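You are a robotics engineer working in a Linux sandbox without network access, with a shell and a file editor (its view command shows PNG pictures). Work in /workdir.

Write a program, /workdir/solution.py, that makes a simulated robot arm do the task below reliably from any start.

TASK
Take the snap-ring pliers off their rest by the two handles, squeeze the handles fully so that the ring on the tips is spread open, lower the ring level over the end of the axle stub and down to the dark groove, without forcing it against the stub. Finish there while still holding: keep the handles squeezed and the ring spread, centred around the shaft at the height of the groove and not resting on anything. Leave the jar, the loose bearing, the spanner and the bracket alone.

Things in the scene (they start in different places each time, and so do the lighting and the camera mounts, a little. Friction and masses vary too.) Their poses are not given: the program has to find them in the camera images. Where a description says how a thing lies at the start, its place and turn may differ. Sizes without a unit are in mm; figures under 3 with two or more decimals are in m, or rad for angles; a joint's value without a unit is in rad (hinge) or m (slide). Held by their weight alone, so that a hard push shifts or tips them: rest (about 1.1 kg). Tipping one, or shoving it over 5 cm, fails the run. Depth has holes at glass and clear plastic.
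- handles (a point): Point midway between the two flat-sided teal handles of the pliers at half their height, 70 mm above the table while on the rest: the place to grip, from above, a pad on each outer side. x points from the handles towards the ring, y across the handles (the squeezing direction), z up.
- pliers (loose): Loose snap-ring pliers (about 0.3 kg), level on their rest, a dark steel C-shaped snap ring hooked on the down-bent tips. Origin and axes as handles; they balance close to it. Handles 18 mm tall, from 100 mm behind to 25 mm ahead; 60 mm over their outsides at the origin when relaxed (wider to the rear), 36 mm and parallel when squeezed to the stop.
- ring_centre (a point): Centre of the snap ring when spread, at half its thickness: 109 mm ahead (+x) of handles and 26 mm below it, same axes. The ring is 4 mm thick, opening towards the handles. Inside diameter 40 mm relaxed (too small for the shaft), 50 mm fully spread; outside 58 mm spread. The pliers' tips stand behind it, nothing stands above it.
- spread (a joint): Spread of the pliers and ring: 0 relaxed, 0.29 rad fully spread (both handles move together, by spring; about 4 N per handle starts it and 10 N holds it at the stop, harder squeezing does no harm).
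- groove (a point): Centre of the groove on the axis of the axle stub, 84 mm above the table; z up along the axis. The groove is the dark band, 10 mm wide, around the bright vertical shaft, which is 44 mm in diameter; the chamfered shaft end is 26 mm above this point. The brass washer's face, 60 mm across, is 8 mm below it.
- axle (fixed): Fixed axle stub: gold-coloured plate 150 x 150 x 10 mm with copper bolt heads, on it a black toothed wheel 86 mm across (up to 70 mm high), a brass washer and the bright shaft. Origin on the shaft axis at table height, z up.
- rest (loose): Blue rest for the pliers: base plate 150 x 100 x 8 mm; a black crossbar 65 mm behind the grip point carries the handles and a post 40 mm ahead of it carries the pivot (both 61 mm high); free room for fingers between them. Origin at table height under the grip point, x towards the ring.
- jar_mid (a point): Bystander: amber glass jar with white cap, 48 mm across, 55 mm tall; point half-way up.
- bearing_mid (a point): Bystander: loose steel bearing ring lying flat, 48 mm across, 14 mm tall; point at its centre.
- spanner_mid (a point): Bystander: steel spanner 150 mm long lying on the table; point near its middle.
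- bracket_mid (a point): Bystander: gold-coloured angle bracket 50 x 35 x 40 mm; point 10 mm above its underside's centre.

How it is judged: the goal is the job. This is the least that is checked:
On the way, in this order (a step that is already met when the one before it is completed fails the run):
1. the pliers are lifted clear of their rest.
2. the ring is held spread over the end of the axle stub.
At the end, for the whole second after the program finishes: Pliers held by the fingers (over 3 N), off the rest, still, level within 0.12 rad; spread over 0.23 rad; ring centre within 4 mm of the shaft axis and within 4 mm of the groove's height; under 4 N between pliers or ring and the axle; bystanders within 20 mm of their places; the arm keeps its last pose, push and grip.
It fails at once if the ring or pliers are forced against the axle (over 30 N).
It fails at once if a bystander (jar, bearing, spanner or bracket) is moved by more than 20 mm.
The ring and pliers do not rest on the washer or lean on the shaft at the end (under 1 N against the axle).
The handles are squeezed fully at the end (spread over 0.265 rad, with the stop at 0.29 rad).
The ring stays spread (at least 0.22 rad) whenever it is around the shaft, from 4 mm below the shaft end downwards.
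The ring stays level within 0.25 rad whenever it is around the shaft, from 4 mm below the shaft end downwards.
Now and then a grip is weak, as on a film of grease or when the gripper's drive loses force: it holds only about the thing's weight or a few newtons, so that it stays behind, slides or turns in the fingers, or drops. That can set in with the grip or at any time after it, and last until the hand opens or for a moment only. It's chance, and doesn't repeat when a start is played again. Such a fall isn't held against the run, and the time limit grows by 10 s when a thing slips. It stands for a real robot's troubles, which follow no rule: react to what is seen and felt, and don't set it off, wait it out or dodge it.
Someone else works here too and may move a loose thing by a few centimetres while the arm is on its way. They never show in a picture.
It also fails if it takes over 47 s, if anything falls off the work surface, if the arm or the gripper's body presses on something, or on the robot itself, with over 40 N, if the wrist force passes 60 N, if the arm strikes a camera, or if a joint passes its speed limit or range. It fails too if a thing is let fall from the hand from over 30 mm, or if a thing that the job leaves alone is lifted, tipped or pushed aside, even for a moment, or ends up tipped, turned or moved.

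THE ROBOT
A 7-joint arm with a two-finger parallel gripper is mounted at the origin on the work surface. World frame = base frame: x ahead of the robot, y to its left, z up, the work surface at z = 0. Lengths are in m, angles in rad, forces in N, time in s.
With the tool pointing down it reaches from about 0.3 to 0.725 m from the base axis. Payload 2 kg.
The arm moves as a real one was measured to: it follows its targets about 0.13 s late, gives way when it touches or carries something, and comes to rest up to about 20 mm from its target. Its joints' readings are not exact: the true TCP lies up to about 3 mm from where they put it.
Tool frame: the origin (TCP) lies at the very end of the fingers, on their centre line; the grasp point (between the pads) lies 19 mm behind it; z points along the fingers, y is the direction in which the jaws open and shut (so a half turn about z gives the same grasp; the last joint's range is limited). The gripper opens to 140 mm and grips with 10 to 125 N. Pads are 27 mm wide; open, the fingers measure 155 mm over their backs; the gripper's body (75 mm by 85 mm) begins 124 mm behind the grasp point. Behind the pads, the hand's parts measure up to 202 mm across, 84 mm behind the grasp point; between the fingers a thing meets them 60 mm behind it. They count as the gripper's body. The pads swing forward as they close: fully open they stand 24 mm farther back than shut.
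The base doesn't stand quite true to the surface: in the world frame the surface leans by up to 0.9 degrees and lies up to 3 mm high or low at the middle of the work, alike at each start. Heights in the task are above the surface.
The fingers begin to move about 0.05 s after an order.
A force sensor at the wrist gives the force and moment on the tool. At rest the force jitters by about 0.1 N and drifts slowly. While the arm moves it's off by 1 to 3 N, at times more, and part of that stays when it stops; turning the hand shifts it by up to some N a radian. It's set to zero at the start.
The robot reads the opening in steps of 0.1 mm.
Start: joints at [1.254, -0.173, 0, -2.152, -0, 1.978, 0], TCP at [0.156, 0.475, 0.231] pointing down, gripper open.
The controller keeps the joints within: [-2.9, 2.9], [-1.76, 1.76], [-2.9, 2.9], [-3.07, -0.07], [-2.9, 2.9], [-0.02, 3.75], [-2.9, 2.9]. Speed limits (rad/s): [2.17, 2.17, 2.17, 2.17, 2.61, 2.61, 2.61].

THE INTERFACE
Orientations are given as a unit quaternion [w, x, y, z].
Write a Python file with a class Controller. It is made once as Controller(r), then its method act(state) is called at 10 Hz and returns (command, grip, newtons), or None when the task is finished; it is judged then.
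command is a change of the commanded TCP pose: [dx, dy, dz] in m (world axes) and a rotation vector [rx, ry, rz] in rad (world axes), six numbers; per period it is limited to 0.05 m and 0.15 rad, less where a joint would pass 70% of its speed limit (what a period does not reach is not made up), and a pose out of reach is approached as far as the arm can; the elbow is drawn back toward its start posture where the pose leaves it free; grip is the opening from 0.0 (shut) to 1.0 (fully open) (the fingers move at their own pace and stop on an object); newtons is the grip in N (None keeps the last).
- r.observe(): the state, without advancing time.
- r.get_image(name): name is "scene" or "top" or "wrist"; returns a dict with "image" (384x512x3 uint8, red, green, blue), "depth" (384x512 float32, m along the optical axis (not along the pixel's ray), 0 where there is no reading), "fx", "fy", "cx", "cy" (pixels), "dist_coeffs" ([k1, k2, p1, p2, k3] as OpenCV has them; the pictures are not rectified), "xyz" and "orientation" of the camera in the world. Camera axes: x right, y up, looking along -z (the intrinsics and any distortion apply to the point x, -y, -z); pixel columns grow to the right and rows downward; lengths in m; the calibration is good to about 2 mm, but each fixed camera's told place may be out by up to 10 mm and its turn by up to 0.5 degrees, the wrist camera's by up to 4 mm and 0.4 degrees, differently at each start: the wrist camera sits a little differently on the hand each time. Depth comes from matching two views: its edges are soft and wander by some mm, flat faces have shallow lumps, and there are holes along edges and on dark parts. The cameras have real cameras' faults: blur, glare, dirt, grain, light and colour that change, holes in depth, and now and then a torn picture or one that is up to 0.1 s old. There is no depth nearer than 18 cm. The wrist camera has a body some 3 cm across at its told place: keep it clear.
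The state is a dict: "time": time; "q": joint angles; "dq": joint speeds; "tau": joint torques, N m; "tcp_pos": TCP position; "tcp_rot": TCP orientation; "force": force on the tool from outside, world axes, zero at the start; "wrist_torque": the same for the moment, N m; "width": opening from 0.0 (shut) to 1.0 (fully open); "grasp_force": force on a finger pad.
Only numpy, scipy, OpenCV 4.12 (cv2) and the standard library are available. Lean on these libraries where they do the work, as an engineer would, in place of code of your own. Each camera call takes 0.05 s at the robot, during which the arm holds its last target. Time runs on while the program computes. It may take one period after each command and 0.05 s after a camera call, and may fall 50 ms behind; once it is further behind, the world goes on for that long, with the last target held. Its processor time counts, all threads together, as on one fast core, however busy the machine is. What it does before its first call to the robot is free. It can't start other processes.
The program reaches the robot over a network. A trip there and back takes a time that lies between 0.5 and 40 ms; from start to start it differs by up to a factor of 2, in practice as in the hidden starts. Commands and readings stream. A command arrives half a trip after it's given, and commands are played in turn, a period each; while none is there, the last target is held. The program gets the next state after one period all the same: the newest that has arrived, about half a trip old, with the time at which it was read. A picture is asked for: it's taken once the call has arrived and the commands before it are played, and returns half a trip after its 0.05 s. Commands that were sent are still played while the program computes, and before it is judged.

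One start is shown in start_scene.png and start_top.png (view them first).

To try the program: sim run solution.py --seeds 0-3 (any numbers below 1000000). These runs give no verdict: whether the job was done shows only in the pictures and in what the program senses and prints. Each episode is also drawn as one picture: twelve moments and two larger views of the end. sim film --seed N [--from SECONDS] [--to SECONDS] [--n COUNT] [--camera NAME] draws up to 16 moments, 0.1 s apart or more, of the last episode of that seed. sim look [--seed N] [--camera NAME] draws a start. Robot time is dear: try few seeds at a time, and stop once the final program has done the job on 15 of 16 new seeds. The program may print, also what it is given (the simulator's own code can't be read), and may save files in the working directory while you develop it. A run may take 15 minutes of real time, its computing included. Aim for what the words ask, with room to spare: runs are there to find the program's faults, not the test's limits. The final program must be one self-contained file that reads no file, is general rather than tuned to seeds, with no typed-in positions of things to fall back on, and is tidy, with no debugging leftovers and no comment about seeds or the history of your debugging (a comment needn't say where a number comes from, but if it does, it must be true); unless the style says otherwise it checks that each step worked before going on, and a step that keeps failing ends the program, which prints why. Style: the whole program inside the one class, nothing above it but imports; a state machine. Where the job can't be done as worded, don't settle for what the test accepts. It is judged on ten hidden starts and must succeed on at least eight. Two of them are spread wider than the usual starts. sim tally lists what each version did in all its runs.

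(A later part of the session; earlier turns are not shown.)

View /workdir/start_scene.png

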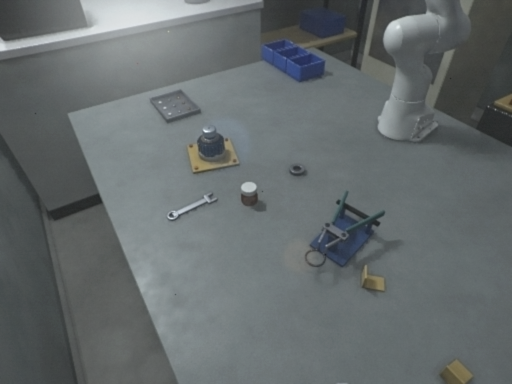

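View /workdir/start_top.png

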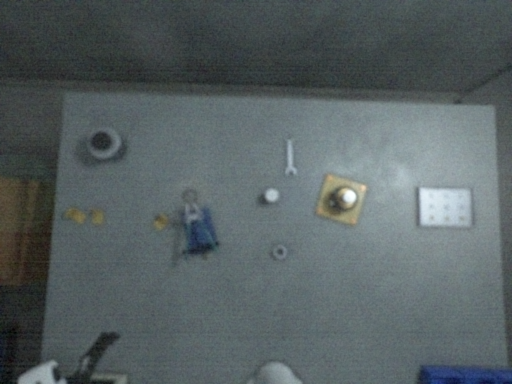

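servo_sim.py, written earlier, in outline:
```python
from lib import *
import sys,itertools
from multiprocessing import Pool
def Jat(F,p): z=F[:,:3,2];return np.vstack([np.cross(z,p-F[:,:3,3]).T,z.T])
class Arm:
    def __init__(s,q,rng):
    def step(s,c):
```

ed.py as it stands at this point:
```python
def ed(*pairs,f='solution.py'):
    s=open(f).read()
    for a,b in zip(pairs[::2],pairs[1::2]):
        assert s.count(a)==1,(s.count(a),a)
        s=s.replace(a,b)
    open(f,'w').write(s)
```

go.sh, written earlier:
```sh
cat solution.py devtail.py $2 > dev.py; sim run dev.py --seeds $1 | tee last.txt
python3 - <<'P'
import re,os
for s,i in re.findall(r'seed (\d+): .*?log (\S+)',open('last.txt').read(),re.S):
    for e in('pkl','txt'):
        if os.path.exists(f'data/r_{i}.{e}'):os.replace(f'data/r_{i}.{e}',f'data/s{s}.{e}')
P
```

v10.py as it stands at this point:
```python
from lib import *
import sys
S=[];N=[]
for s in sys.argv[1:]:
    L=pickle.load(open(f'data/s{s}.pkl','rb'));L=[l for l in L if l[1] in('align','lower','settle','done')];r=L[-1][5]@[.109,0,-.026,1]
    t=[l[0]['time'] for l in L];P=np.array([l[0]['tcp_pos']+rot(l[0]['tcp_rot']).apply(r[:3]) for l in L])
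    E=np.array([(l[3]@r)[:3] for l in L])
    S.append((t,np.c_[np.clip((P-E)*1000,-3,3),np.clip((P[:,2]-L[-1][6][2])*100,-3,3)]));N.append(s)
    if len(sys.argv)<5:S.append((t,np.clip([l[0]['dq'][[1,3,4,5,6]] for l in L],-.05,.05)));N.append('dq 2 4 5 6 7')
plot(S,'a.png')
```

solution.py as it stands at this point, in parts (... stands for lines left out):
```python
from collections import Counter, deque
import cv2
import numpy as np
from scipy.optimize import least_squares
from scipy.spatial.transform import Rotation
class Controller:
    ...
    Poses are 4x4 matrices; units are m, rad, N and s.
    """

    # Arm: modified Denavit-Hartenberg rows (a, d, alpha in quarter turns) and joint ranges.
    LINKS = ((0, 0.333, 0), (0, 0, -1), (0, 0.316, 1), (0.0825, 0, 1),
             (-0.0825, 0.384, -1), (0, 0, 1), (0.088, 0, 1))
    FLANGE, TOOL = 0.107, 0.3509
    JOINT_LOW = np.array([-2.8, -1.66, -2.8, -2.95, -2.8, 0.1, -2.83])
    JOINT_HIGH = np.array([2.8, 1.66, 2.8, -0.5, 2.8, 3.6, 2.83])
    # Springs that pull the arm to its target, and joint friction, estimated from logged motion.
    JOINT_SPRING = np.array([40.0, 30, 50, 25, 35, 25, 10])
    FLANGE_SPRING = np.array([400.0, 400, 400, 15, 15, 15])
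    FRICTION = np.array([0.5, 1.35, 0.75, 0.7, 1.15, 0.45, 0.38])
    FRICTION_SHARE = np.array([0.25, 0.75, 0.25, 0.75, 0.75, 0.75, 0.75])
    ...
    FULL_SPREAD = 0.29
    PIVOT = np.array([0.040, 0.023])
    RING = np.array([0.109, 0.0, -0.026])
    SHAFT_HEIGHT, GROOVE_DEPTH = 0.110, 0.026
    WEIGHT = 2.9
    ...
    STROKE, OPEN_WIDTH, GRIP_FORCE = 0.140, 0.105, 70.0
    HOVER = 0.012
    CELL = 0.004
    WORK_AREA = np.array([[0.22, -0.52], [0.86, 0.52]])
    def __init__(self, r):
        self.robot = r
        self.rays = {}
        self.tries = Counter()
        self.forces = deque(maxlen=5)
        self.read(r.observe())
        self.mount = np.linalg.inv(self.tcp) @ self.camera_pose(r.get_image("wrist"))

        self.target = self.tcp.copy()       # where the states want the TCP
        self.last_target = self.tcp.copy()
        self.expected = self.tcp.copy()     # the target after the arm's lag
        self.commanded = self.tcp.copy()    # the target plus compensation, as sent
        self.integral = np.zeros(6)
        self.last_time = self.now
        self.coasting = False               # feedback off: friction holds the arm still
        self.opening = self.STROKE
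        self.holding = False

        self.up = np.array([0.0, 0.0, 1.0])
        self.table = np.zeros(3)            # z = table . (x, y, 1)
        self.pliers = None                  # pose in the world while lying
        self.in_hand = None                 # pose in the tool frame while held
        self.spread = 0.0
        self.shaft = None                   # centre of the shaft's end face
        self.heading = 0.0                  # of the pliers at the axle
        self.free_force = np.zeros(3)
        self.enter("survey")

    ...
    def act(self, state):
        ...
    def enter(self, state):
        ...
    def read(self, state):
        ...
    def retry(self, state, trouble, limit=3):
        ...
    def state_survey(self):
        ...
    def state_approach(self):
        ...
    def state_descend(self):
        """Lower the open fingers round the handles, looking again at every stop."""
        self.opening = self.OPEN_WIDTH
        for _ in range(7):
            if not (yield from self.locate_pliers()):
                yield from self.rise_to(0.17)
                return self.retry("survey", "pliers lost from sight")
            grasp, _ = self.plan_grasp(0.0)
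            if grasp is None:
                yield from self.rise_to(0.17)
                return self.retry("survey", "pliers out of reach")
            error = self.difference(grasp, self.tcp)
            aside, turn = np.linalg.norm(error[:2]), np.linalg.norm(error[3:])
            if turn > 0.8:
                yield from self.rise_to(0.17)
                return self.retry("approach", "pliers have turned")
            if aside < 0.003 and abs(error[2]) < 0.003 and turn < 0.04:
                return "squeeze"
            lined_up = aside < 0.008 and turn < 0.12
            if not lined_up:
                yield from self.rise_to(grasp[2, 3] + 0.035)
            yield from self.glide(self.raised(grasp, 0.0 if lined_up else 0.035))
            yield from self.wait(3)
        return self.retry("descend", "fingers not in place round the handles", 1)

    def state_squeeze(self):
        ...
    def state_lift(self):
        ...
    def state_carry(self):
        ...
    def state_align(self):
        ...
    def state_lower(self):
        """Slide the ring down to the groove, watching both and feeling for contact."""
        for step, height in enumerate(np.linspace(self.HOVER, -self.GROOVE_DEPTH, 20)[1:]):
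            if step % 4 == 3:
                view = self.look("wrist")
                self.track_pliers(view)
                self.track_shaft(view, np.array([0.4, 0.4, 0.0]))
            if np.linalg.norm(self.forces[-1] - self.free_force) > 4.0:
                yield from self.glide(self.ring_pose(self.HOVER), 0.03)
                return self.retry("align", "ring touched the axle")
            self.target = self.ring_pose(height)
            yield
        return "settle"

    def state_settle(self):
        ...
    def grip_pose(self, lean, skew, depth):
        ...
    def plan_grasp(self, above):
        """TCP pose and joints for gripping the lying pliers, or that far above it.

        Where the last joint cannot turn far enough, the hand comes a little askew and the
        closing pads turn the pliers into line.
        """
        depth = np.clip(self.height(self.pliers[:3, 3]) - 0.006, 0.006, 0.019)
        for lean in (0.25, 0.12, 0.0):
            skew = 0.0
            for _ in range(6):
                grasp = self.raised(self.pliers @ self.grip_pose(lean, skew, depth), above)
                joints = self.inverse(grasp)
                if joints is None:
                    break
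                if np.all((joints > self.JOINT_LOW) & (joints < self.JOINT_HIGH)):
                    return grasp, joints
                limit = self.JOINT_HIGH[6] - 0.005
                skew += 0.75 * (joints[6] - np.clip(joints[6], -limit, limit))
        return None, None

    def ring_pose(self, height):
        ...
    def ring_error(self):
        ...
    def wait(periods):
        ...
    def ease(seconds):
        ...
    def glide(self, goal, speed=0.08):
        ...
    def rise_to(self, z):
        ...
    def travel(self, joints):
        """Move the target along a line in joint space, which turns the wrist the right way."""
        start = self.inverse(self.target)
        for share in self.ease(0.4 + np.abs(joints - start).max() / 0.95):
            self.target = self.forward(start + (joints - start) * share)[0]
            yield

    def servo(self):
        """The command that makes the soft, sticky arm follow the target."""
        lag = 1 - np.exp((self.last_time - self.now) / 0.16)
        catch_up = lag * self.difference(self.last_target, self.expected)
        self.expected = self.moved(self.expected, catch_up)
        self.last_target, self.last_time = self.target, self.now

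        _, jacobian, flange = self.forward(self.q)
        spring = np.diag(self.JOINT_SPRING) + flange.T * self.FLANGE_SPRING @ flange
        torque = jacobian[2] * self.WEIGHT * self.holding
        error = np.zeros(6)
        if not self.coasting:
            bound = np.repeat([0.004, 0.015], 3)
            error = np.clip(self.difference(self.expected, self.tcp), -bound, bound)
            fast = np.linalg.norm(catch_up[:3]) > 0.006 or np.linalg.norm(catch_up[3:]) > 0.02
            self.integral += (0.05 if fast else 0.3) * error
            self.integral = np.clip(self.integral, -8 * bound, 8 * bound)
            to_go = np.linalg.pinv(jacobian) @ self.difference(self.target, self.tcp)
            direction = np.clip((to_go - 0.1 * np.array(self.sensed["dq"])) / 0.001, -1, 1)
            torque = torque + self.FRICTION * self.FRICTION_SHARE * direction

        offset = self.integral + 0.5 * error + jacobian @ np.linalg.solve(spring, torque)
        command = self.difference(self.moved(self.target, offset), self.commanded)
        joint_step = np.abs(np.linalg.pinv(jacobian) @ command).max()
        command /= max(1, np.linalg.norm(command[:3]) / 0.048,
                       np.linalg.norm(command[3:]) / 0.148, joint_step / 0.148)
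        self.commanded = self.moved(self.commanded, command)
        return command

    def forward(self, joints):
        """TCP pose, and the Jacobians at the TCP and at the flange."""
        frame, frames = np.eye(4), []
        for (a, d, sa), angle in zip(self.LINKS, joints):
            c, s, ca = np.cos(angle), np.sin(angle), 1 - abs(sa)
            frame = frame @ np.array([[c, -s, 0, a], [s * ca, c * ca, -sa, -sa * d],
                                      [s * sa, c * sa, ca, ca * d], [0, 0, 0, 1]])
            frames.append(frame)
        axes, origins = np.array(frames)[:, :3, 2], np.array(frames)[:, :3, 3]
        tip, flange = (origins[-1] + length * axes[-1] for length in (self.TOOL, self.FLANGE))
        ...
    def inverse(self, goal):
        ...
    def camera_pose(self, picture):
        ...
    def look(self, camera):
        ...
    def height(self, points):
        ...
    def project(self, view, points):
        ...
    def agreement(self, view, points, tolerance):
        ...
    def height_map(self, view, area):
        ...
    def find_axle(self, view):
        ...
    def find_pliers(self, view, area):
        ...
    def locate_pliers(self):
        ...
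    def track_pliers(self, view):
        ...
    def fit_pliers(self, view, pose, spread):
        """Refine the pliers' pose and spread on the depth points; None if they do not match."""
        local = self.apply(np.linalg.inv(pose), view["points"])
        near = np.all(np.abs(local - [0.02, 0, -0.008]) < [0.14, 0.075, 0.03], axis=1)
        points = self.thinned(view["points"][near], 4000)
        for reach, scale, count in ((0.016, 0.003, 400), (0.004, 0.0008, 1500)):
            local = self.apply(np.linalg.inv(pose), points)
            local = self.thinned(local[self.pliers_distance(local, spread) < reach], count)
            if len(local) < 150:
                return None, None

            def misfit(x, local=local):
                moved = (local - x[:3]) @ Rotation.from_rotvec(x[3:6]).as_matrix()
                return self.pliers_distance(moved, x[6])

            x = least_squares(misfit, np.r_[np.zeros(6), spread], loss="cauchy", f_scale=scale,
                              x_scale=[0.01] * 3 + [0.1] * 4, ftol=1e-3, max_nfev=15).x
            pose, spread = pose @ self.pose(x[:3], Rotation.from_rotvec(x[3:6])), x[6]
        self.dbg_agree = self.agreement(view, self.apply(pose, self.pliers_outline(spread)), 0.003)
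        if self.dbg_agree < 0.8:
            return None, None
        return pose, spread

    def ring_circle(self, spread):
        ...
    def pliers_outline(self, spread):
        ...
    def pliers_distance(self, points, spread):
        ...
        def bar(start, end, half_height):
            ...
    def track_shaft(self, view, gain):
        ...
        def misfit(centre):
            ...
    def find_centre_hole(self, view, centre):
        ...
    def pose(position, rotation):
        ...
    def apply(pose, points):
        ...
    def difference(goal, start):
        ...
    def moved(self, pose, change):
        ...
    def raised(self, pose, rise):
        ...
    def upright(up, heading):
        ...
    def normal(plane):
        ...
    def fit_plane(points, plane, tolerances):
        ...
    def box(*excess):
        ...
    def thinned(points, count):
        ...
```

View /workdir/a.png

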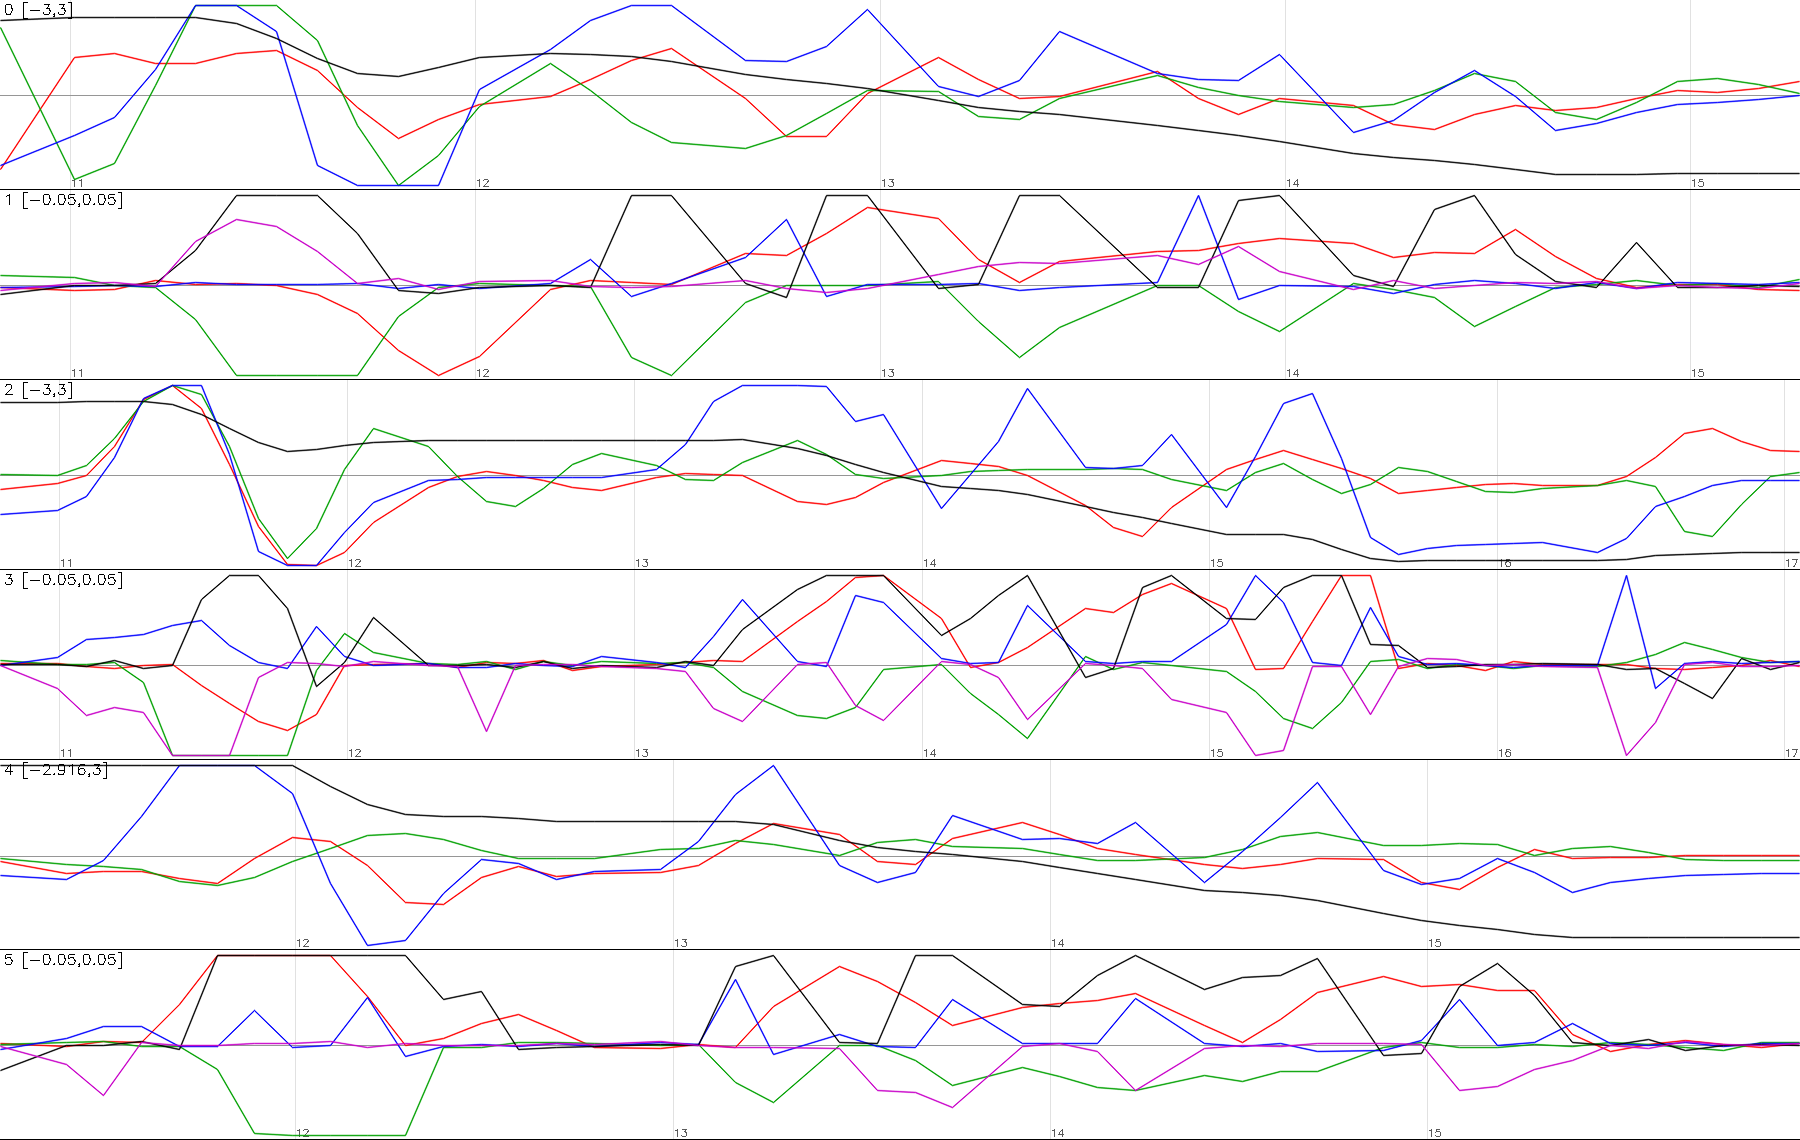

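```bash
cd /workdir; cat > bsim.py <<'E'
from servo_sim import *
mv=lambda A,x:np.einsum('nij,nj->ni',A,x) if A.ndim==3 else x@A.T
def mats(q):
    F=fk(q);Jf=Jat(F,F[-1,:3,3]+F[-1,:3,2]*.107);M=np.zeros((7,7))
    for i,m,p in((2,3.2,F[2,:3,3]),(3,3.6,F[3,:3,3]),(4,3,F[4,:3,3]),(6,2.2,F[6,:3,3]+F[6,:3,2]*.14)):
        Jm=Jat(F,p)[:3]*(np.arange(7)<=i);M+=m*Jm.T@Jm
    J,p,Rr=jac(q);return J,np.linalg.pinv(J),np.diag(Kq)+Jf.T*Kx@Jf,np.diag(Dq)+Jf.T*Dx@Jf,M,Jat(F,p+Rr@[-.1,0,.037])[:3]
def sub(q,v,qc,K,M,A,f,b,h):
    rhs=mv(M,v)+h*(mv(K,qc-q)-b)
    for it in range(5):
        for j in range(7):
            x=rhs[:,j]-(A[:,j]*v).sum(1)+A[:,j,j]*v[:,j];v[:,j]=np.sign(x)*np.maximum(abs(x)-h*f[:,j],0)/A[:,j,j]
    q+=h*v
def ident(s):
    L=pickle.load(open(f'data/s{s}.pkl','rb'));i0=[l[1] for l in L].index('align');L=L[i0-1:-1]
    t=np.array([l[0]['time'] for l in L]);Q=np.array([l[0]['q'] for l in L]);J,Ji,K,D,M0,Jr=mats(Q.mean(0))
    C=[]
    for k,l in enumerate(L):
        qc=Q[min(k+2,len(L)-1)].copy()
        for i in range(3):
            Jx,pp,RR=jac(qc);qc+=np.linalg.pinv(Jx)@np.r_[l[4][:3,3]-pp,R.from_matrix(l[4][:3,:3]@RR.T).as_rotvec()]
        C.append(qc)
    C=np.array(C);tk=np.c_[t[2:]-.0999,t[2:]].ravel();ck=np.stack([C[:-2],C[1:-1]],1).reshape(-1,7)
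    def sim(X):
        n=len(X);M=M0*X[:,14,None,None]+np.eye(7)*X[:,15,None,None];h=.01;A=M+h*D*X[:,16,None,None]+h*h*K
        q=np.tile(Q[0],(n,1));v=np.tile(L[0][0]['dq'],(n,1));O=[];T=np.arange(t[0],t[-1]+h,h)
        for tt in T:
            O.append(q.copy());sub(q,v,np.array([np.interp(tt+h-X[:,17],tk,ck[:,j]) for j in range(7)]).T,K,M,A,X[:,:7],X[:,7:14],h)
        E=np.array(O)[np.round((t-t[0])/h).astype(int)]-Q[:,None]
        return (E@J.T*[1,1,1,.3,.3,.3]).transpose(1,0,2).reshape(n,-1)*1000
    from scipy.optimize import least_squares
    x0=np.r_[F0,J[2]*2.9,1,.12,1,.02];d=np.r_[[.02]*14,.03,.01,.03,.003]
    def jj(x):Y=sim(np.vstack([x,x+np.diag(d)]));return np.vstack([((Y[1:]-Y[0])/d[:,None]).T,np.diag(.02/d)])
    r=least_squares(lambda x:np.r_[sim(x[None])[0],(x-x0)*.02/d],x0,jj,x_scale=d*10,max_nfev=25)
    return f'{s} rms {np.std(r.fun):.2f} f {r.x[:7].round(2)} b {(r.x[7:14]-x0[7:14]).round(2)} {r.x[14:]}'
if __name__=='__main__':
    with Pool(4) as p:print('\n'.join(p.map(ident,sys.argv[1:])))
E
OMP_NUM_THREADS=1 python3 bsim.py 18 19 20
```

```text
18 rms 0.19 f [0.67 1.45 0.21 0.93 0.98 0.44 0.44] b [ 0.17 -1.22  0.54  0.54 -0.15  0.1   0.06] [1.3827 0.1004 0.9617 0.0383]
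19 rms 0.19 f [0.37 1.44 0.18 0.84 1.1  0.53 0.36] b [ 0.04 -1.35 -0.25  0.54 -0.05  0.1   0.01] [1.0953 0.0401 0.9972 0.0752]
20 rms 0.23 f [0.38 1.12 0.75 0.95 1.1  0.5  1.21] b [-0.12 -1.13  0.    0.66 -0.05  0.14  0.87] [1.0217 0.05   0.8807 0.0591]
```

```bash
cd /workdir; cat > tune.py <<'E'
from bsim import *
N=48;rng=np.random.default_rng(0);F1=np.array([.5,1.35,.6,.9,1.05,.48,.38])
base=np.array([[.6,.21,.13,-1.96,-.34,2.21,-1.65],[.08,-.05,-.08,-2.31,.32,2.3,1.64],[0,.1,.07,-2.1,.28,2.26,1.69],[0,-.25,.07,-2.5,-.35,2.3,-1.6]])
ms=[mats(base[i%4]) for i in range(N)];J,Ji,K,D,M0,Jr=[np.array([m[k] for m in ms]) for k in range(6)]
M=M0*rng.uniform(1,1.35,N)[:,None,None]+np.eye(7)*.07;h=.02;A=M+h*D*.95+h*h*K*.5
f=F1*rng.uniform(.8,1.2,(N,7));b=F1*rng.uniform(-.4,.4,(N,7));dl=rng.integers(2,5,N);JK=J@np.linalg.inv(K)
nul=(np.eye(7)-Ji@J)[:,:,2];nul/=nul[:,2:3];q3=rng.uniform(-.25,.25,N)
d=np.c_[rng.normal(0,.008,(N,2)),-.02*np.ones(N),rng.normal(0,.005,(N,3))];noise=rng.normal(0,1,(200,N,7))*.002;tn=rng.normal(0,1,(200,N,6))*[1e-4,1e-4,5e-5,5e-4,5e-4,5e-4]
def run(x,rep=False,NL=28):
    a13,a24,a5,a6,a7,eps,epw,ki,kp,kir,kpr,tau,ahead,mix=abs(x)
    sh=np.array([a13,a24,a13,a24,a5,a6,a7]);ep=np.array([eps]*4+[epw]*3)*1e-3;KI=np.repeat([ki,kir],3);KP=np.repeat([kp,kpr],3)
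    path=[d*(3*u*u-2*u**3) for u in np.linspace(.1,1,9)]+[d]*10+[d-[0,0,.038*k/NL,0,0,0] for k in range(1,NL+1)];path+=[path[-1]]*14
    q=np.zeros((N,7));v=q.copy();buf=[q.copy()]*5;ref=np.zeros((N,6));exp=ref.copy();I=ref.copy();dt=.1;E=[];bound=np.repeat([.004,.015],3)
    for k,g in enumerate(path):
        steps=[];dt=.1;g=g+tn[k//4]
        def adv(steps):
            for s in steps:
                buf.append(s);sub(q,v,np.array(buf[-5:])[4-dl,np.arange(N)],K,M,A,f,b,h)
        if 12<k<19+NL and k%4==0:adv([buf[-1]]*4);dt=.18
        xx=mv(J,q);exp+=(ref-exp)*(1-np.exp(-dt/tau));e=np.clip(exp-xx,-bound,bound);E.append(mv(Jr,mv(Ji,ref-xx)))
        s=np.clip((mv(Ji,mix*g+(1-mix)*exp-xx)-ahead*(v+noise[k]))/ep,-1,1);I+=KI*e
        c=mv(Ji,g+I+KP*e+mv(JK,F1*sh*s))+nul*(q3*(.965**k-1))[:,None]
        adv([buf[-1]+(c-buf[-1])*(i+1)/5 for i in range(5)])
    E=np.array(E)*1000;L=np.hypot(E[...,0],E[...,1]);m=np.array([L[16:20].max(0),L[24:19+NL].max(0),L[-8:].max(0),abs(E[-8:,:,2]).max(0)])
    if rep:print(x.round(2),m.mean(1).round(2),m.max(1).round(2))
    return np.sqrt((m**2).mean(1))@[.5,1,1,.3]
if __name__=='__main__':
    x=np.array([.25,.72,.8,.7,.75,1,1,.3,.5,.3,.5,.16,.1,1]);run(x,True);sd=np.array([.15,.12,.15,.15,.15,.6,1,.08,.25,.1,.25,.03,.06,.3])
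    with Pool(4) as p:
        for it in range(22):
            X=abs(x+sd*rng.normal(size=(64,len(x))));c=np.array(p.map(run,X));el=X[np.argsort(c)[:12]];sd=.6*sd+.4*np.sqrt(((el-x)**2).mean(0));x=el.mean(0)
            if it%3==0:run(x,True)
E
time OMP_NUM_THREADS=1 python3 tune.py
```

```text
[0.25 0.72 0.8  0.7  0.75 1.   1.   0.3  0.5  0.3  0.5  0.16 0.1  1.  ] [2.98 2.1  2.02 7.23] [13.93  9.33  3.68 11.35]
[0.17 0.7  0.79 0.65 0.76 0.88 1.39 0.37 0.52 0.29 0.51 0.16 0.11 1.01] [3.47 1.58 1.55 1.6 ] [12.88  5.25  4.39  6.71]
[0.21 0.68 0.78 0.71 0.86 1.05 1.49 0.38 0.48 0.16 0.32 0.17 0.12 0.59] [3.4  1.52 1.06 0.9 ] [11.12  4.83  2.44  5.  ]
[0.14 0.72 0.76 0.65 0.93 1.46 2.3  0.4  0.52 0.21 0.33 0.14 0.13 0.24] [1.87 1.67 1.24 1.21] [6.22 3.4  2.8  3.42]
[0.11 0.7  0.7  0.62 0.92 1.38 1.96 0.38 0.53 0.24 0.4  0.14 0.13 0.3 ] [1.98 1.72 1.2  1.1 ] [7.08 3.28 3.06 3.87]
[0.12 0.78 0.61 0.69 0.91 1.23 1.79 0.4  0.52 0.25 0.51 0.13 0.11 0.25] [1.83 1.55 1.19 1.07] [5.63 2.78 2.29 3.48]
[0.16 0.82 0.48 0.69 0.93 1.19 1.55 0.39 0.48 0.24 0.66 0.13 0.1  0.25] [1.81 1.43 1.21 1.19] [6.67 2.49 2.82 3.38]
[0.18 0.83 0.33 0.65 0.91 1.04 1.64 0.39 0.5  0.24 0.59 0.14 0.11 0.25] [1.86 1.36 1.15 1.04] [5.98 2.63 2.24 3.59]
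[0.18 0.83 0.25 0.61 0.92 0.95 1.71 0.38 0.53 0.24 0.62 0.14 0.11 0.25] [1.9  1.41 1.16 1.01] [6.66 2.82 1.91 2.83]

real	0m43.805s
user	2m45.460s
sys	0m0.114s
```

```bash
cd /workdir; python3 - <<'E'
from ed import ed
ed("tau,ahead,mix=abs(x)","tau,ahead,mix,kd,kdr,ff,mem=abs(x)",
"dt=.1;E=[];","dt=.1;E=[];s=0;",
"s=np.clip((mv(Ji,mix*g+(1-mix)*exp-xx)-ahead*(v+noise[k]))/ep,-1,1);I+=KI*e","s=np.clip(mem*s+(mv(Ji,mix*g+(1-mix)*exp-xx+ff*(g-ref))-ahead*(v+noise[k]))/ep,-1,1);I+=KI*e;de=((ref-exp)/tau-mv(J,v+noise[k]))*np.repeat([kd,kdr],3)",
"g+I+KP*e+","g+I+KP*e+de+",
".16,.1,1]);",".16,.1,1,0,0,0,0]);",".03,.06,.3])",".03,.06,.4,.08,.05,.3,.2])","range(22)","range(46)","it%3","it%5","size=(64","size=(96",
"rng.uniform(-.4,.4,(N,7))","rng.uniform(-.2,.2,(N,7))","[d]*10+","[d]*10+",f='tune.py')
E
time OMP_NUM_THREADS=1 python3 tune.py
```

```text
[0.25 0.72 0.8  0.7  0.75 1.   1.   0.3  0.5  0.3  0.5  0.16 0.1  1.   0.   0.   0.   0.  ] [3.02 2.09 2.04 7.28] [13.71  9.56  3.79 10.77]
[0.22 0.7  0.78 0.75 0.75 1.11 1.43 0.38 0.62 0.26 0.52 0.15 0.11 0.8  0.06 0.04 0.3  0.14] [2.97 1.44 1.11 1.23] [11.26  4.68  4.24  7.11]
[0.14 0.59 0.57 0.91 0.69 1.22 1.02 0.41 0.59 0.2  0.45 0.14 0.09 0.24 0.07 0.08 0.2  0.16] [2.59 1.41 0.94 1.16] [9.18 2.9  1.9  3.31]
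[0.08 0.76 0.6  0.75 0.71 1.05 0.82 0.41 0.67 0.2  0.48 0.15 0.1  0.15 0.06 0.07 0.13 0.17] [1.75 1.55 1.1  1.07] [5.9  2.98 2.22 3.86]
[0.05 0.99 0.69 0.67 0.78 1.17 1.27 0.43 0.66 0.24 0.51 0.17 0.07 0.12 0.07 0.08 0.13 0.1 ] [1.65 1.3  0.96 1.  ] [4.01 2.1  1.77 3.27]
[0.02 1.17 0.68 0.59 0.72 1.38 1.34 0.46 0.66 0.24 0.56 0.17 0.05 0.08 0.07 0.09 0.16 0.09] [1.65 1.22 1.03 1.17] [5.04 2.41 2.48 3.11]
[0.02 1.27 0.64 0.52 0.7  2.06 1.54 0.49 0.63 0.23 0.54 0.19 0.06 0.08 0.08 0.09 0.13 0.11] [1.6  1.2  0.92 1.01] [4.23 2.27 2.25 3.  ]
[0.03 1.36 0.66 0.46 0.77 2.47 1.5  0.51 0.64 0.22 0.65 0.17 0.05 0.07 0.08 0.08 0.13 0.11] [1.5  1.1  0.84 0.86] [3.92 2.4  1.82 2.68]
[0.03 1.43 0.6  0.46 0.77 2.75 1.68 0.54 0.6  0.23 0.62 0.17 0.06 0.07 0.08 0.08 0.12 0.16] [1.43 1.11 0.93 0.86] [3.68 3.72 2.18 2.77]
[0.03 1.43 0.57 0.43 0.82 2.82 1.42 0.54 0.57 0.23 0.68 0.19 0.06 0.07 0.08 0.08 0.12 0.15] [1.43 1.02 0.91 0.94] [3.69 2.04 2.32 3.13]
[0.02 1.45 0.54 0.42 0.82 2.72 1.38 0.55 0.56 0.22 0.73 0.17 0.06 0.07 0.08 0.09 0.12 0.12] [1.39 1.02 0.98 0.81] [3.36 1.93 2.3  2.74]

real	2m9.572s
user	8m28.331s
sys	0m0.210s
```

```bash
cd /workdir; OMP_NUM_THREADS=1 python3 -c "
from tune import *
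run(np.array([0,1.3,.6,.45,.8,2.5,1.5,.5,.6,.22,.6,.17,.06,0,.08,.08,.25,0]),True)"
python3 - <<'E'
from ed import ed
s=open('solution.py').read()
a=s[s.index("    def servo(self):"):s.index("        joint_step =")]
ed(a,'''    def servo(self):
        """The command that makes the soft, sticky arm follow the target."""
        _, jacobian, flange = self.forward(self.q)
        to_joints = np.linalg.pinv(jacobian)
        speeds = np.array(self.sensed["dq"])

        # Heading is given up where it would take the last joint near its stop.
        twist = self.q[6] + to_joints[6] @ self.difference(self.target, self.tcp)
        excess = twist - np.clip(twist, -self.MAX_TWIST, self.MAX_TWIST)
        self.skew = excess / max(-to_joints[6, 5], 0.7)
        aim = self.moved(self.target, np.array([0, 0, 0, 0, 0, self.skew]))

        share = 1 - np.exp((self.last_time - self.now) / self.LAG)
        self.expected = self.moved(self.expected, share * self.difference(self.aim, self.expected))
        velocity = self.difference(self.aim, self.expected) / self.LAG
        advance = self.difference(aim, self.aim)
        self.aim, self.last_time = aim, self.now

        offset = np.zeros(6)
        torque = jacobian[2] * self.WEIGHT * self.holding
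        if not self.coasting:
            bound = np.repeat([0.004, 0.015], 3)
            error = np.clip(self.difference(self.expected, self.tcp), -bound, bound)
            slowness = 0.15 if np.any(np.abs(velocity) > 15 * bound) else 1.0
            self.integral += slowness * np.repeat([0.5, 0.22], 3) * error
            self.integral = np.clip(self.integral, -6 * bound, 6 * bound)
            offset = 0.6 * error + np.clip(0.08 * (velocity - jacobian @ speeds), -bound, bound)
            to_go = to_joints @ (error + 0.25 * advance) - 0.06 * speeds
            torque = torque + self.BREAKAWAY * np.clip(to_go / self.BREAKAWAY_ERROR, -1, 1)

        spring = np.diag(self.JOINT_SPRING) + flange.T * self.FLANGE_SPRING @ flange
        offset += self.integral + jacobian @ np.linalg.solve(spring, torque)
        command = self.difference(self.moved(aim, offset), self.commanded)
''',
"np.abs(np.linalg.pinv(jacobian) @ command)","np.abs(to_joints @ command)",
s[s.index("    JOINT_LOW ="):s.index("\n    # Things.")],'''    JOINT_LOW = np.array([-2.8, -1.66, -2.8, -2.95, -2.8, 0.1])
    JOINT_HIGH = np.array([2.8, 1.66, 2.8, -0.5, 2.8, 3.6])
    MAX_TWIST = 2.83
    # The springs that pull the arm to its target, and the torques that get its joints moving.
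    LAG = 0.17
    JOINT_SPRING = np.array([40.0, 30, 50, 25, 35, 25, 10])
    FLANGE_SPRING = np.array([400.0, 400, 400, 15, 15, 15])
    BREAKAWAY = np.array([0.0, 1.75, 0.0, 1.15, 0.63, 0.22, 0.30])
    BREAKAWAY_ERROR = np.array([0.0025] * 4 + [0.0015] * 3)
''',
'''        self.last_target = self.tcp.copy()
        self.expected = self.tcp.copy()     # the target after the arm's lag
        self.commanded = self.tcp.copy()    # the target plus compensation, as sent
''','''        self.aim = self.tcp.copy()          # the target, turned by `skew` to spare the last joint
        self.skew = 0.0
        self.expected = self.tcp.copy()     # the aim after the arm's lag
        self.commanded = self.tcp.copy()    # the aim plus compensation, as sent
''',
s[s.index('        """TCP pose and joints for gripping'):s.index("        return None, None\n\n    def ring_pose")],'''        """TCP pose and joints for gripping the lying pliers, or that far above it."""
        depth = np.clip(self.height(self.pliers[:3, 3]) - 0.003, 0.008, 0.022)
        for lean in (0.25, 0.12, 0.0):
            grasp = self.raised(self.pliers @ self.grip_pose(lean, 0.0, depth), above)
            joints = self.inverse(grasp)
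            if joints is not None and np.all((joints[:6] > self.JOINT_LOW) & (joints[:6] < self.JOINT_HIGH)):
                return grasp, joints
''',
"            aside, turn = np.linalg.norm(error[:2])","            error[5] += self.skew\n            aside, turn = np.linalg.norm(error[:2])",
"-self.GROOVE_DEPTH, 20)","-self.GROOVE_DEPTH, 29)")
E
echo "Controller.MAX_TWIST=2.62" > x_skew.py; bash go.sh 18 x_skew.py; cat data/s18.txt; python3 v10.py 18
```

View /workdir/a.png

```text
[0.   1.3  0.6  0.45 0.8  2.5  1.5  0.5  0.6  0.22 0.6  0.17 0.06 0.   0.08 0.08 0.25 0.  ] [1.89 1.1  1.02 1.08] [4.92 2.67 1.83 2.86]
seed 18: ran (19.64 s, 0.19 s of it while the program computed)
  peaks (forces smoothed over 0.04 s; joint_speed as a share of its limit): {'wrist_N': 5.45, 'joint_speed': 0.49}
  printed:
    log 19342_12291
    18.3 s: ring at the groove: 0.5 mm aside, -0.9 mm high, tilt 0.004 rad, spread 0.297 rad, force 0.4 N
    max|q7| 2.628
seed 18 drawn, picture: /workdir/pics/film_12_18.png
1 run
  0.0 == survey w 140.0 q [ 1.25 -0.17 -0.   -2.15 -0.    1.98  0.  ] F [0. 0. 0.]
  0.2 find 0.515034556388855 (array([ 620.  , -100.  ,   59.34]), array([-0.01, -0.  ,  1.  ])) cpu 0.056
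  0.2 == approach w 140.0 q [ 1.25 -0.17  0.   -2.15 -0.    1.98  0.  ] F [-0.06  0.01  0.06]
  4.0 == descend w 140.0 q [ 0.27  0.15 -0.4  -2.14 -0.08  2.52 -2.63] F [ 1.08 -2.47 -0.21]
  4.1 fit 0.99 w [609.39 -99.52  71.38] grip [ 29.96 -12.78  48.98] ring [-65.14  13.37 102.18] rot [ 14. 265. 247.] sp 0.002 cpu 0.020
  5.4 fit 0.99 w [609.46 -99.53  71.36] grip [ 8.36 -2.1  10.9 ] ring [-87.78  23.56  62.43] rot [ 20. 248. 239.] sp 0.001 cpu 0.012
  6.5 fit 1.00 w [609.54 -99.51  71.24] grip [  0.49  -2.22 -19.1 ] ring [-95.99  21.91  32.54] rot [ 22. 249. 224.] sp 0.000 cpu 0.016
  6.6 == squeeze w 105.1 q [ 0.07  0.26 -0.21 -2.21 -0.12  2.67 -2.62] F [ 2.5  -3.52 -0.04]
  7.7 == lift w 34.4 q [ 0.03  0.25 -0.16 -2.21 -0.14  2.68 -2.62] F [-0.85 -2.56  4.11]
  8.9 fit 0.96 w [606.94 -97.17 171.07] grip [  3.93  -0.94 -21.92] ring [-94.4   12.75  30.06] rot [ -3. 248. 132.] sp 0.299 cpu 0.020
  8.9 == carry w 34.3 q [-0.01  0.08 -0.11 -2.15 -0.15  2.44 -2.62] F [ 1.35 -3.4  -2.45]
 11.0 == align w 34.3 q [ 0.57  0.23  0.17 -1.91 -0.33  2.16 -1.59] F [ 1.27 -3.42 -3.25]
 11.1 fit 1.00 w [503.86 370.03 167.19] grip [  4.05  -1.11 -21.93] ring [-94.32  12.65  29.94] rot [ -4. 247. 133.] sp 0.299 cpu 0.016
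 11.1   shaft True [593.51 311.2  110.59] hole-depth [1. 0. 0.] err [ 6.13 28.71  8.13] F [ 1.18 -3.   -2.83] cpu 0.010
 12.3 fit 1.00 w [499.53 365.6  150.03] grip [  3.9   -1.05 -21.93] ring [-94.45  12.73  29.97] rot [ -3. 247. 132.] sp 0.301 cpu 0.016
 12.3   shaft True [592.79 311.43 110.53] hole-depth [0.25 0.25 0.  ] err [ 0.92 12.72  2.15] F [ 1.02 -3.11 -3.22] cpu 0.012
 13.1 fit 1.00 w [498.42 365.2  148.65] grip [  3.9   -1.07 -21.88] ring [-94.45  12.76  30.02] rot [ -3. 247. 133.] sp 0.301 cpu 0.012
 13.1   shaft True [592.88 311.44 110.47] hole-depth [0.25 0.25 0.  ] err [ 0.82 12.59  3.97] F [ 1.2  -3.22 -2.56] cpu 0.011
 13.9 fit 1.00 w [498.12 365.25 148.57] grip [  3.98  -1.16 -21.95] ring [-94.33  12.85  29.98] rot [ -3. 248. 135.] sp 0.300 cpu 0.016
 13.9   shaft True [592.72 311.39 110.51] hole-depth [0.   0.25 0.  ] err [ 0.1  12.08  1.39] F [ 0.82 -3.22 -2.99] cpu 0.008
 14.0 == lower w 34.3 q [ 0.69  0.23  0.04 -1.96 -0.32  2.22 -1.57] F [ 0.84 -3.03 -2.99]
 14.3 fit 0.99 w [498.78 365.8  147.54] grip [  4.05  -1.11 -21.91] ring [-94.33  12.78  29.92] rot [ -3. 247. 133.] sp 0.302 cpu 0.016
 14.3   shaft True [592.73 311.36 110.51] hole-depth [0.25 0.25 0.  ] err [1.02 9.65 2.78] F [ 1.02 -3.33 -2.52] cpu 0.008
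 14.8 fit 1.00 w [498.5  365.76 142.38] grip [  3.96  -0.92 -21.95] ring [-94.44  12.58  29.94] rot [ -5. 247. 131.] sp 0.302 cpu 0.016
 14.8   shaft True [592.76 311.41 110.51] hole-depth [0.25 0.25 0.  ] err [0.18 4.67 0.65] F [ 1.16 -3.09 -2.75] cpu 0.008
 15.3 fit 1.00 w [498.24 365.88 135.73] grip [  3.76  -1.48 -21.76] ring [-94.55  13.22  29.95] rot [ -2. 246. 141.] sp 0.288 cpu 0.020
 15.3   shaft True [592.86 311.53 110.51] hole-depth [0.25 0.25 0.  ] err [ 1.25 -1.86  4.32] F [ 1.16 -2.9  -2.98] cpu 0.012
 15.8 fit 0.97 w [500.39 366.92 129.56] grip [  3.78  -1.27 -21.84] ring [-94.62  12.88  29.89] rot [ -3. 246. 136.] sp 0.298 cpu 0.024
 15.8   shaft True [592.89 311.75 110.51] hole-depth [0.25 0.5  0.  ] err [ 0.83 -8.16  0.82] F [ 1.47 -2.89 -3.36] cpu 0.008
 16.3 fit 1.00 w [499.29 365.91 125.54] grip [  3.71  -1.13 -21.77] ring [-94.72  12.81  29.94] rot [ -4. 246. 134.] sp 0.297 cpu 0.028
 16.3   shaft True [592.93 311.82 110.51] hole-depth [0.   0.25 0.  ] err [  0.71 -12.72   0.84] F [ 1.15 -3.03 -2.74] cpu 0.008
 16.8 fit 1.00 w [498.66 365.76 121.75] grip [  3.67  -1.2  -21.77] ring [-94.73  12.91  29.97] rot [ -3. 246. 136.] sp 0.296 cpu 0.020
 16.8   shaft True [593.03 311.89 110.51] hole-depth [0.25 0.25 0.  ] err [  0.44 -15.76   2.03] F [ 0.88 -3.25 -2.72] cpu 0.008
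 17.3 fit 0.99 w [497.82 365.98 115.29] grip [  4.    -0.98 -21.93] ring [-94.37  12.68  29.98] rot [ -3. 248. 131.] sp 0.300 cpu 0.016
 17.3   shaft True [593.05 311.91 110.51] hole-depth [0. 0. 0.] err [  0.56 -21.56   1.75] F [ 1.1  -3.11 -2.59] cpu 0.008
 17.4 == settle w 34.3 q [ 0.75  0.27 -0.03 -1.99 -0.31  2.3  -1.56] F [ 1.4  -2.71 -2.32]
 18.3 fit 1.00 w [498.7  365.45 110.07] grip [  3.48  -1.21 -21.9 ] ring [-94.68  12.92  30.28] rot [ -5. 250. 137.] sp 0.297 cpu 0.024
 18.3   shaft True [593.14 312.09 110.45] hole-depth [0.25 0.25 0.  ] err [  0.48 -26.95   4.06] F [ 0.79 -3.35 -3.08] cpu 0.008
 18.3 == done w 34.3 q [ 0.76  0.28 -0.04 -1.99 -0.31  2.3  -1.56] F [ 0.79 -3.35 -3.08]
```

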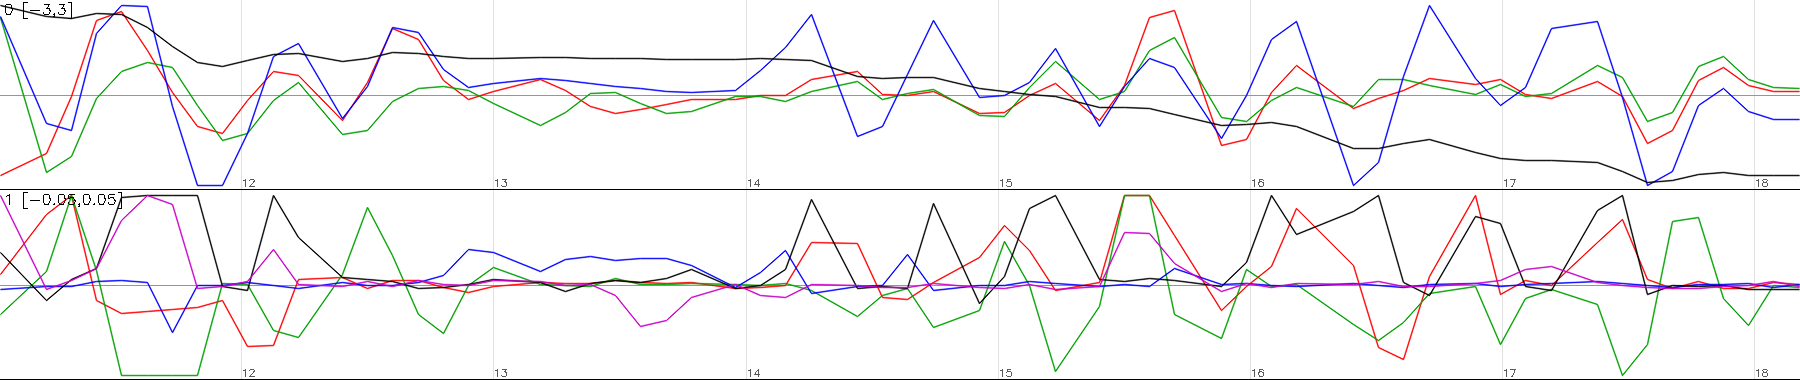

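```bash
cd /workdir; cat > tune2.py <<'E'
from tune import *
names='a13 a24 a5 a6 a7 eps epw ki kp kir kpr tau ahead kd kdr ff mem'.split()
def run(x,rep=False):
    a13,a24,a5,a6,a7,eps,epw,ki,kp,kir,kpr,tau,ahead,kd,kdr,ff,mem=abs(x)
    sh=np.minimum(np.array([a13,a24,a13,a24,a5,a6,a7]),1);ep=np.array([eps]*4+[epw]*3)*1e-3;KI=np.repeat([ki,kir],3);KP=np.repeat([kp,kpr],3)
    path=[d*0]*6+[d*(3*u*u-2*u**3) for u in np.linspace(.07,1,13)]+[d]*9;k0=len(path)
    w=np.minimum(np.minimum(np.arange(1,NL+1),np.arange(NL,0,-1)),RAMP);w=np.cumsum(w)/w.sum()
    path+=[d-[0,0,.040*u,0,0,0] for u in w];path+=[path[-1]]*14
    q=np.zeros((N,7));v=q.copy();buf=[q.copy()]*5;ref=np.zeros((N,6));exp=ref.copy();I=ref.copy();E=[];s=0;bound=np.repeat([.004,.015],3);V=[]
    def adv(steps):
        for s in steps:
            buf.append(s);sub(q,v,np.array(buf[-5:])[4-dl,np.arange(N)],K,M,A,f,b,h)
    for k,g in enumerate(path):
        dt=.1
        if k0-2<k<k0+NL and k%PIC==0:adv([buf[-1]]*4);dt=.18
        xx=mv(J,q);exp+=(ref-exp)*(1-np.exp(-dt/tau));e=np.clip(exp-xx,-bound,bound);E.append(mv(Jr,mv(Ji,exp-xx)))
        s=np.clip(mem*s+(mv(Ji,e+ff*(g-ref))-ahead*(v+noise[k]-mv(Ji,ref-exp)/tau))/ep,-1,1);I+=KI*e;de=((ref-exp)/tau-mv(J,v+noise[k]))*np.repeat([kd,kdr],3)
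        c=mv(Ji,g+I+KP*e+de+mv(JK,F1*sh*s))+nul*(q3*(.965**k-1))[:,None]
        adv([buf[-1]+(c-buf[-1])*(i+1)/5 for i in range(5)])
    E=np.array(E)*1000;L=np.hypot(E[...,0],E[...,1]);m=np.array([L[k0-3:k0].max(0),L[k0+NL//3:k0+NL+4].max(0),L[-8:].max(0),abs(E[-8:,:,2]).max(0),abs(E[k0+NL//2:k0+NL+4,:,2]).max(0)])
    if rep:print(dict(zip(names,abs(x).round(2).tolist())),'\n   ',m.mean(1).round(2),m.max(1).round(2))
    return np.sqrt((m**2).mean(1))@[.4,1.3,1,.3,.2]
if __name__=='__main__':
  for PIC,NL,RAMP in((999,34,4),(5,30,4),(1,22,3)):
    for x in([.2,.8,.7,.7,.7,6,6,.2,.3,.1,.2,.17,.05,.03,.03,5,.3],[.1,.8,.6,.6,.7,1.5,1.5,.3,.5,.2,.5,.17,.05,.05,.05,1,0]):
      x=np.array(x);sd=np.array([.15,.12,.2,.2,.2,x[5]*.4,x[6]*.4,.08,.25,.08,.25,.03,.05,.04,.04,x[15]*.5,.3]);print(PIC,NL)
      with Pool(4) as p:
        for it in range(24):
            X=abs(x+sd*rng.normal(size=(64,len(x))));c=np.array(p.map(run,X));el=X[np.argsort(c)[:12]];sd=.7*sd+.3*np.sqrt(((el-x)**2).mean(0));x=el.mean(0)
      run(x,True)
E
time OMP_NUM_THREADS=1 python3 tune2.py;OMP_NUM_THREADS=1 python3 bsim.py 18
```

```text
999 34
{'a13': 0.14, 'a24': 0.63, 'a5': 0.4, 'a6': 0.33, 'a7': 0.99, 'eps': 10.53, 'epw': 5.45, 'ki': 0.41, 'kp': 0.66, 'kir': 0.11, 'kpr': 0.25, 'tau': 0.16, 'ahead': 0.21, 'kd': 0.07, 'kdr': 0.05, 'ff': 0.13, 'mem': 0.27} 
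    [1.72 0.91 0.99 1.7  3.35] [4.64 2.14 2.1  3.19 3.86]
999 34
{'a13': 0.05, 'a24': 0.98, 'a5': 0.25, 'a6': 1.14, 'a7': 1.42, 'eps': 2.75, 'epw': 3.01, 'ki': 0.56, 'kp': 0.52, 'kir': 0.1, 'kpr': 0.57, 'tau': 0.16, 'ahead': 0.12, 'kd': 0.08, 'kdr': 0.07, 'ff': 0.01, 'mem': 0.18} 
    [1.22 0.78 1.04 1.45 2.5 ] [3.6  1.7  1.92 2.38 3.13]
5 30
{'a13': 0.05, 'a24': 0.8, 'a5': 1.07, 'a6': 0.19, 'a7': 1.03, 'eps': 7.79, 'epw': 7.31, 'ki': 0.45, 'kp': 0.58, 'kir': 0.15, 'kpr': 0.27, 'tau': 0.15, 'ahead': 0.19, 'kd': 0.06, 'kdr': 0.08, 'ff': 0.05, 'mem': 0.07} 
    [1.75 0.95 1.26 1.9  3.47] [4.   2.17 2.29 3.37 4.12]
5 30
{'a13': 0.07, 'a24': 0.74, 'a5': 0.47, 'a6': 0.31, 'a7': 1.04, 'eps': 2.81, 'epw': 3.02, 'ki': 0.47, 'kp': 0.62, 'kir': 0.18, 'kpr': 0.35, 'tau': 0.21, 'ahead': 0.17, 'kd': 0.06, 'kdr': 0.02, 'ff': 0.16, 'mem': 0.25} 
    [1.76 1.05 1.06 0.99 3.26] [4.33 1.85 3.19 3.2  3.89]
1 22
{'a13': 0.11, 'a24': 0.25, 'a5': 0.73, 'a6': 0.86, 'a7': 0.73, 'eps': 6.21, 'epw': 10.49, 'ki': 0.84, 'kp': 0.43, 'kir': 0.28, 'kpr': 1.72, 'tau': 0.21, 'ahead': 0.03, 'kd': 0.13, 'kdr': 0.07, 'ff': 0.61, 'mem': 0.23} 
    [1.67 1.58 1.41 1.35 2.82] [3.67 2.47 3.11 2.65 3.42]
1 22
{'a13': 0.03, 'a24': 1.04, 'a5': 0.38, 'a6': 1.13, 'a7': 0.76, 'eps': 1.63, 'epw': 2.1, 'ki': 0.93, 'kp': 0.33, 'kir': 0.39, 'kpr': 0.93, 'tau': 0.18, 'ahead': 0.05, 'kd': 0.09, 'kdr': 0.07, 'ff': 0.02, 'mem': 0.5} 
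    [1.26 0.85 1.25 0.8  2.22] [2.12 1.59 2.37 1.81 2.62]
18 rms 0.22 f [0.9  1.47 0.51 0.88 0.99 0.43 0.38] b [ 0.4  -1.26  0.24  0.5   0.02  0.11  0.08] [1.3867 0.108  0.9282 0.041 ]

real	5m8.938s
user	20m19.884s
sys	0m0.510s
```

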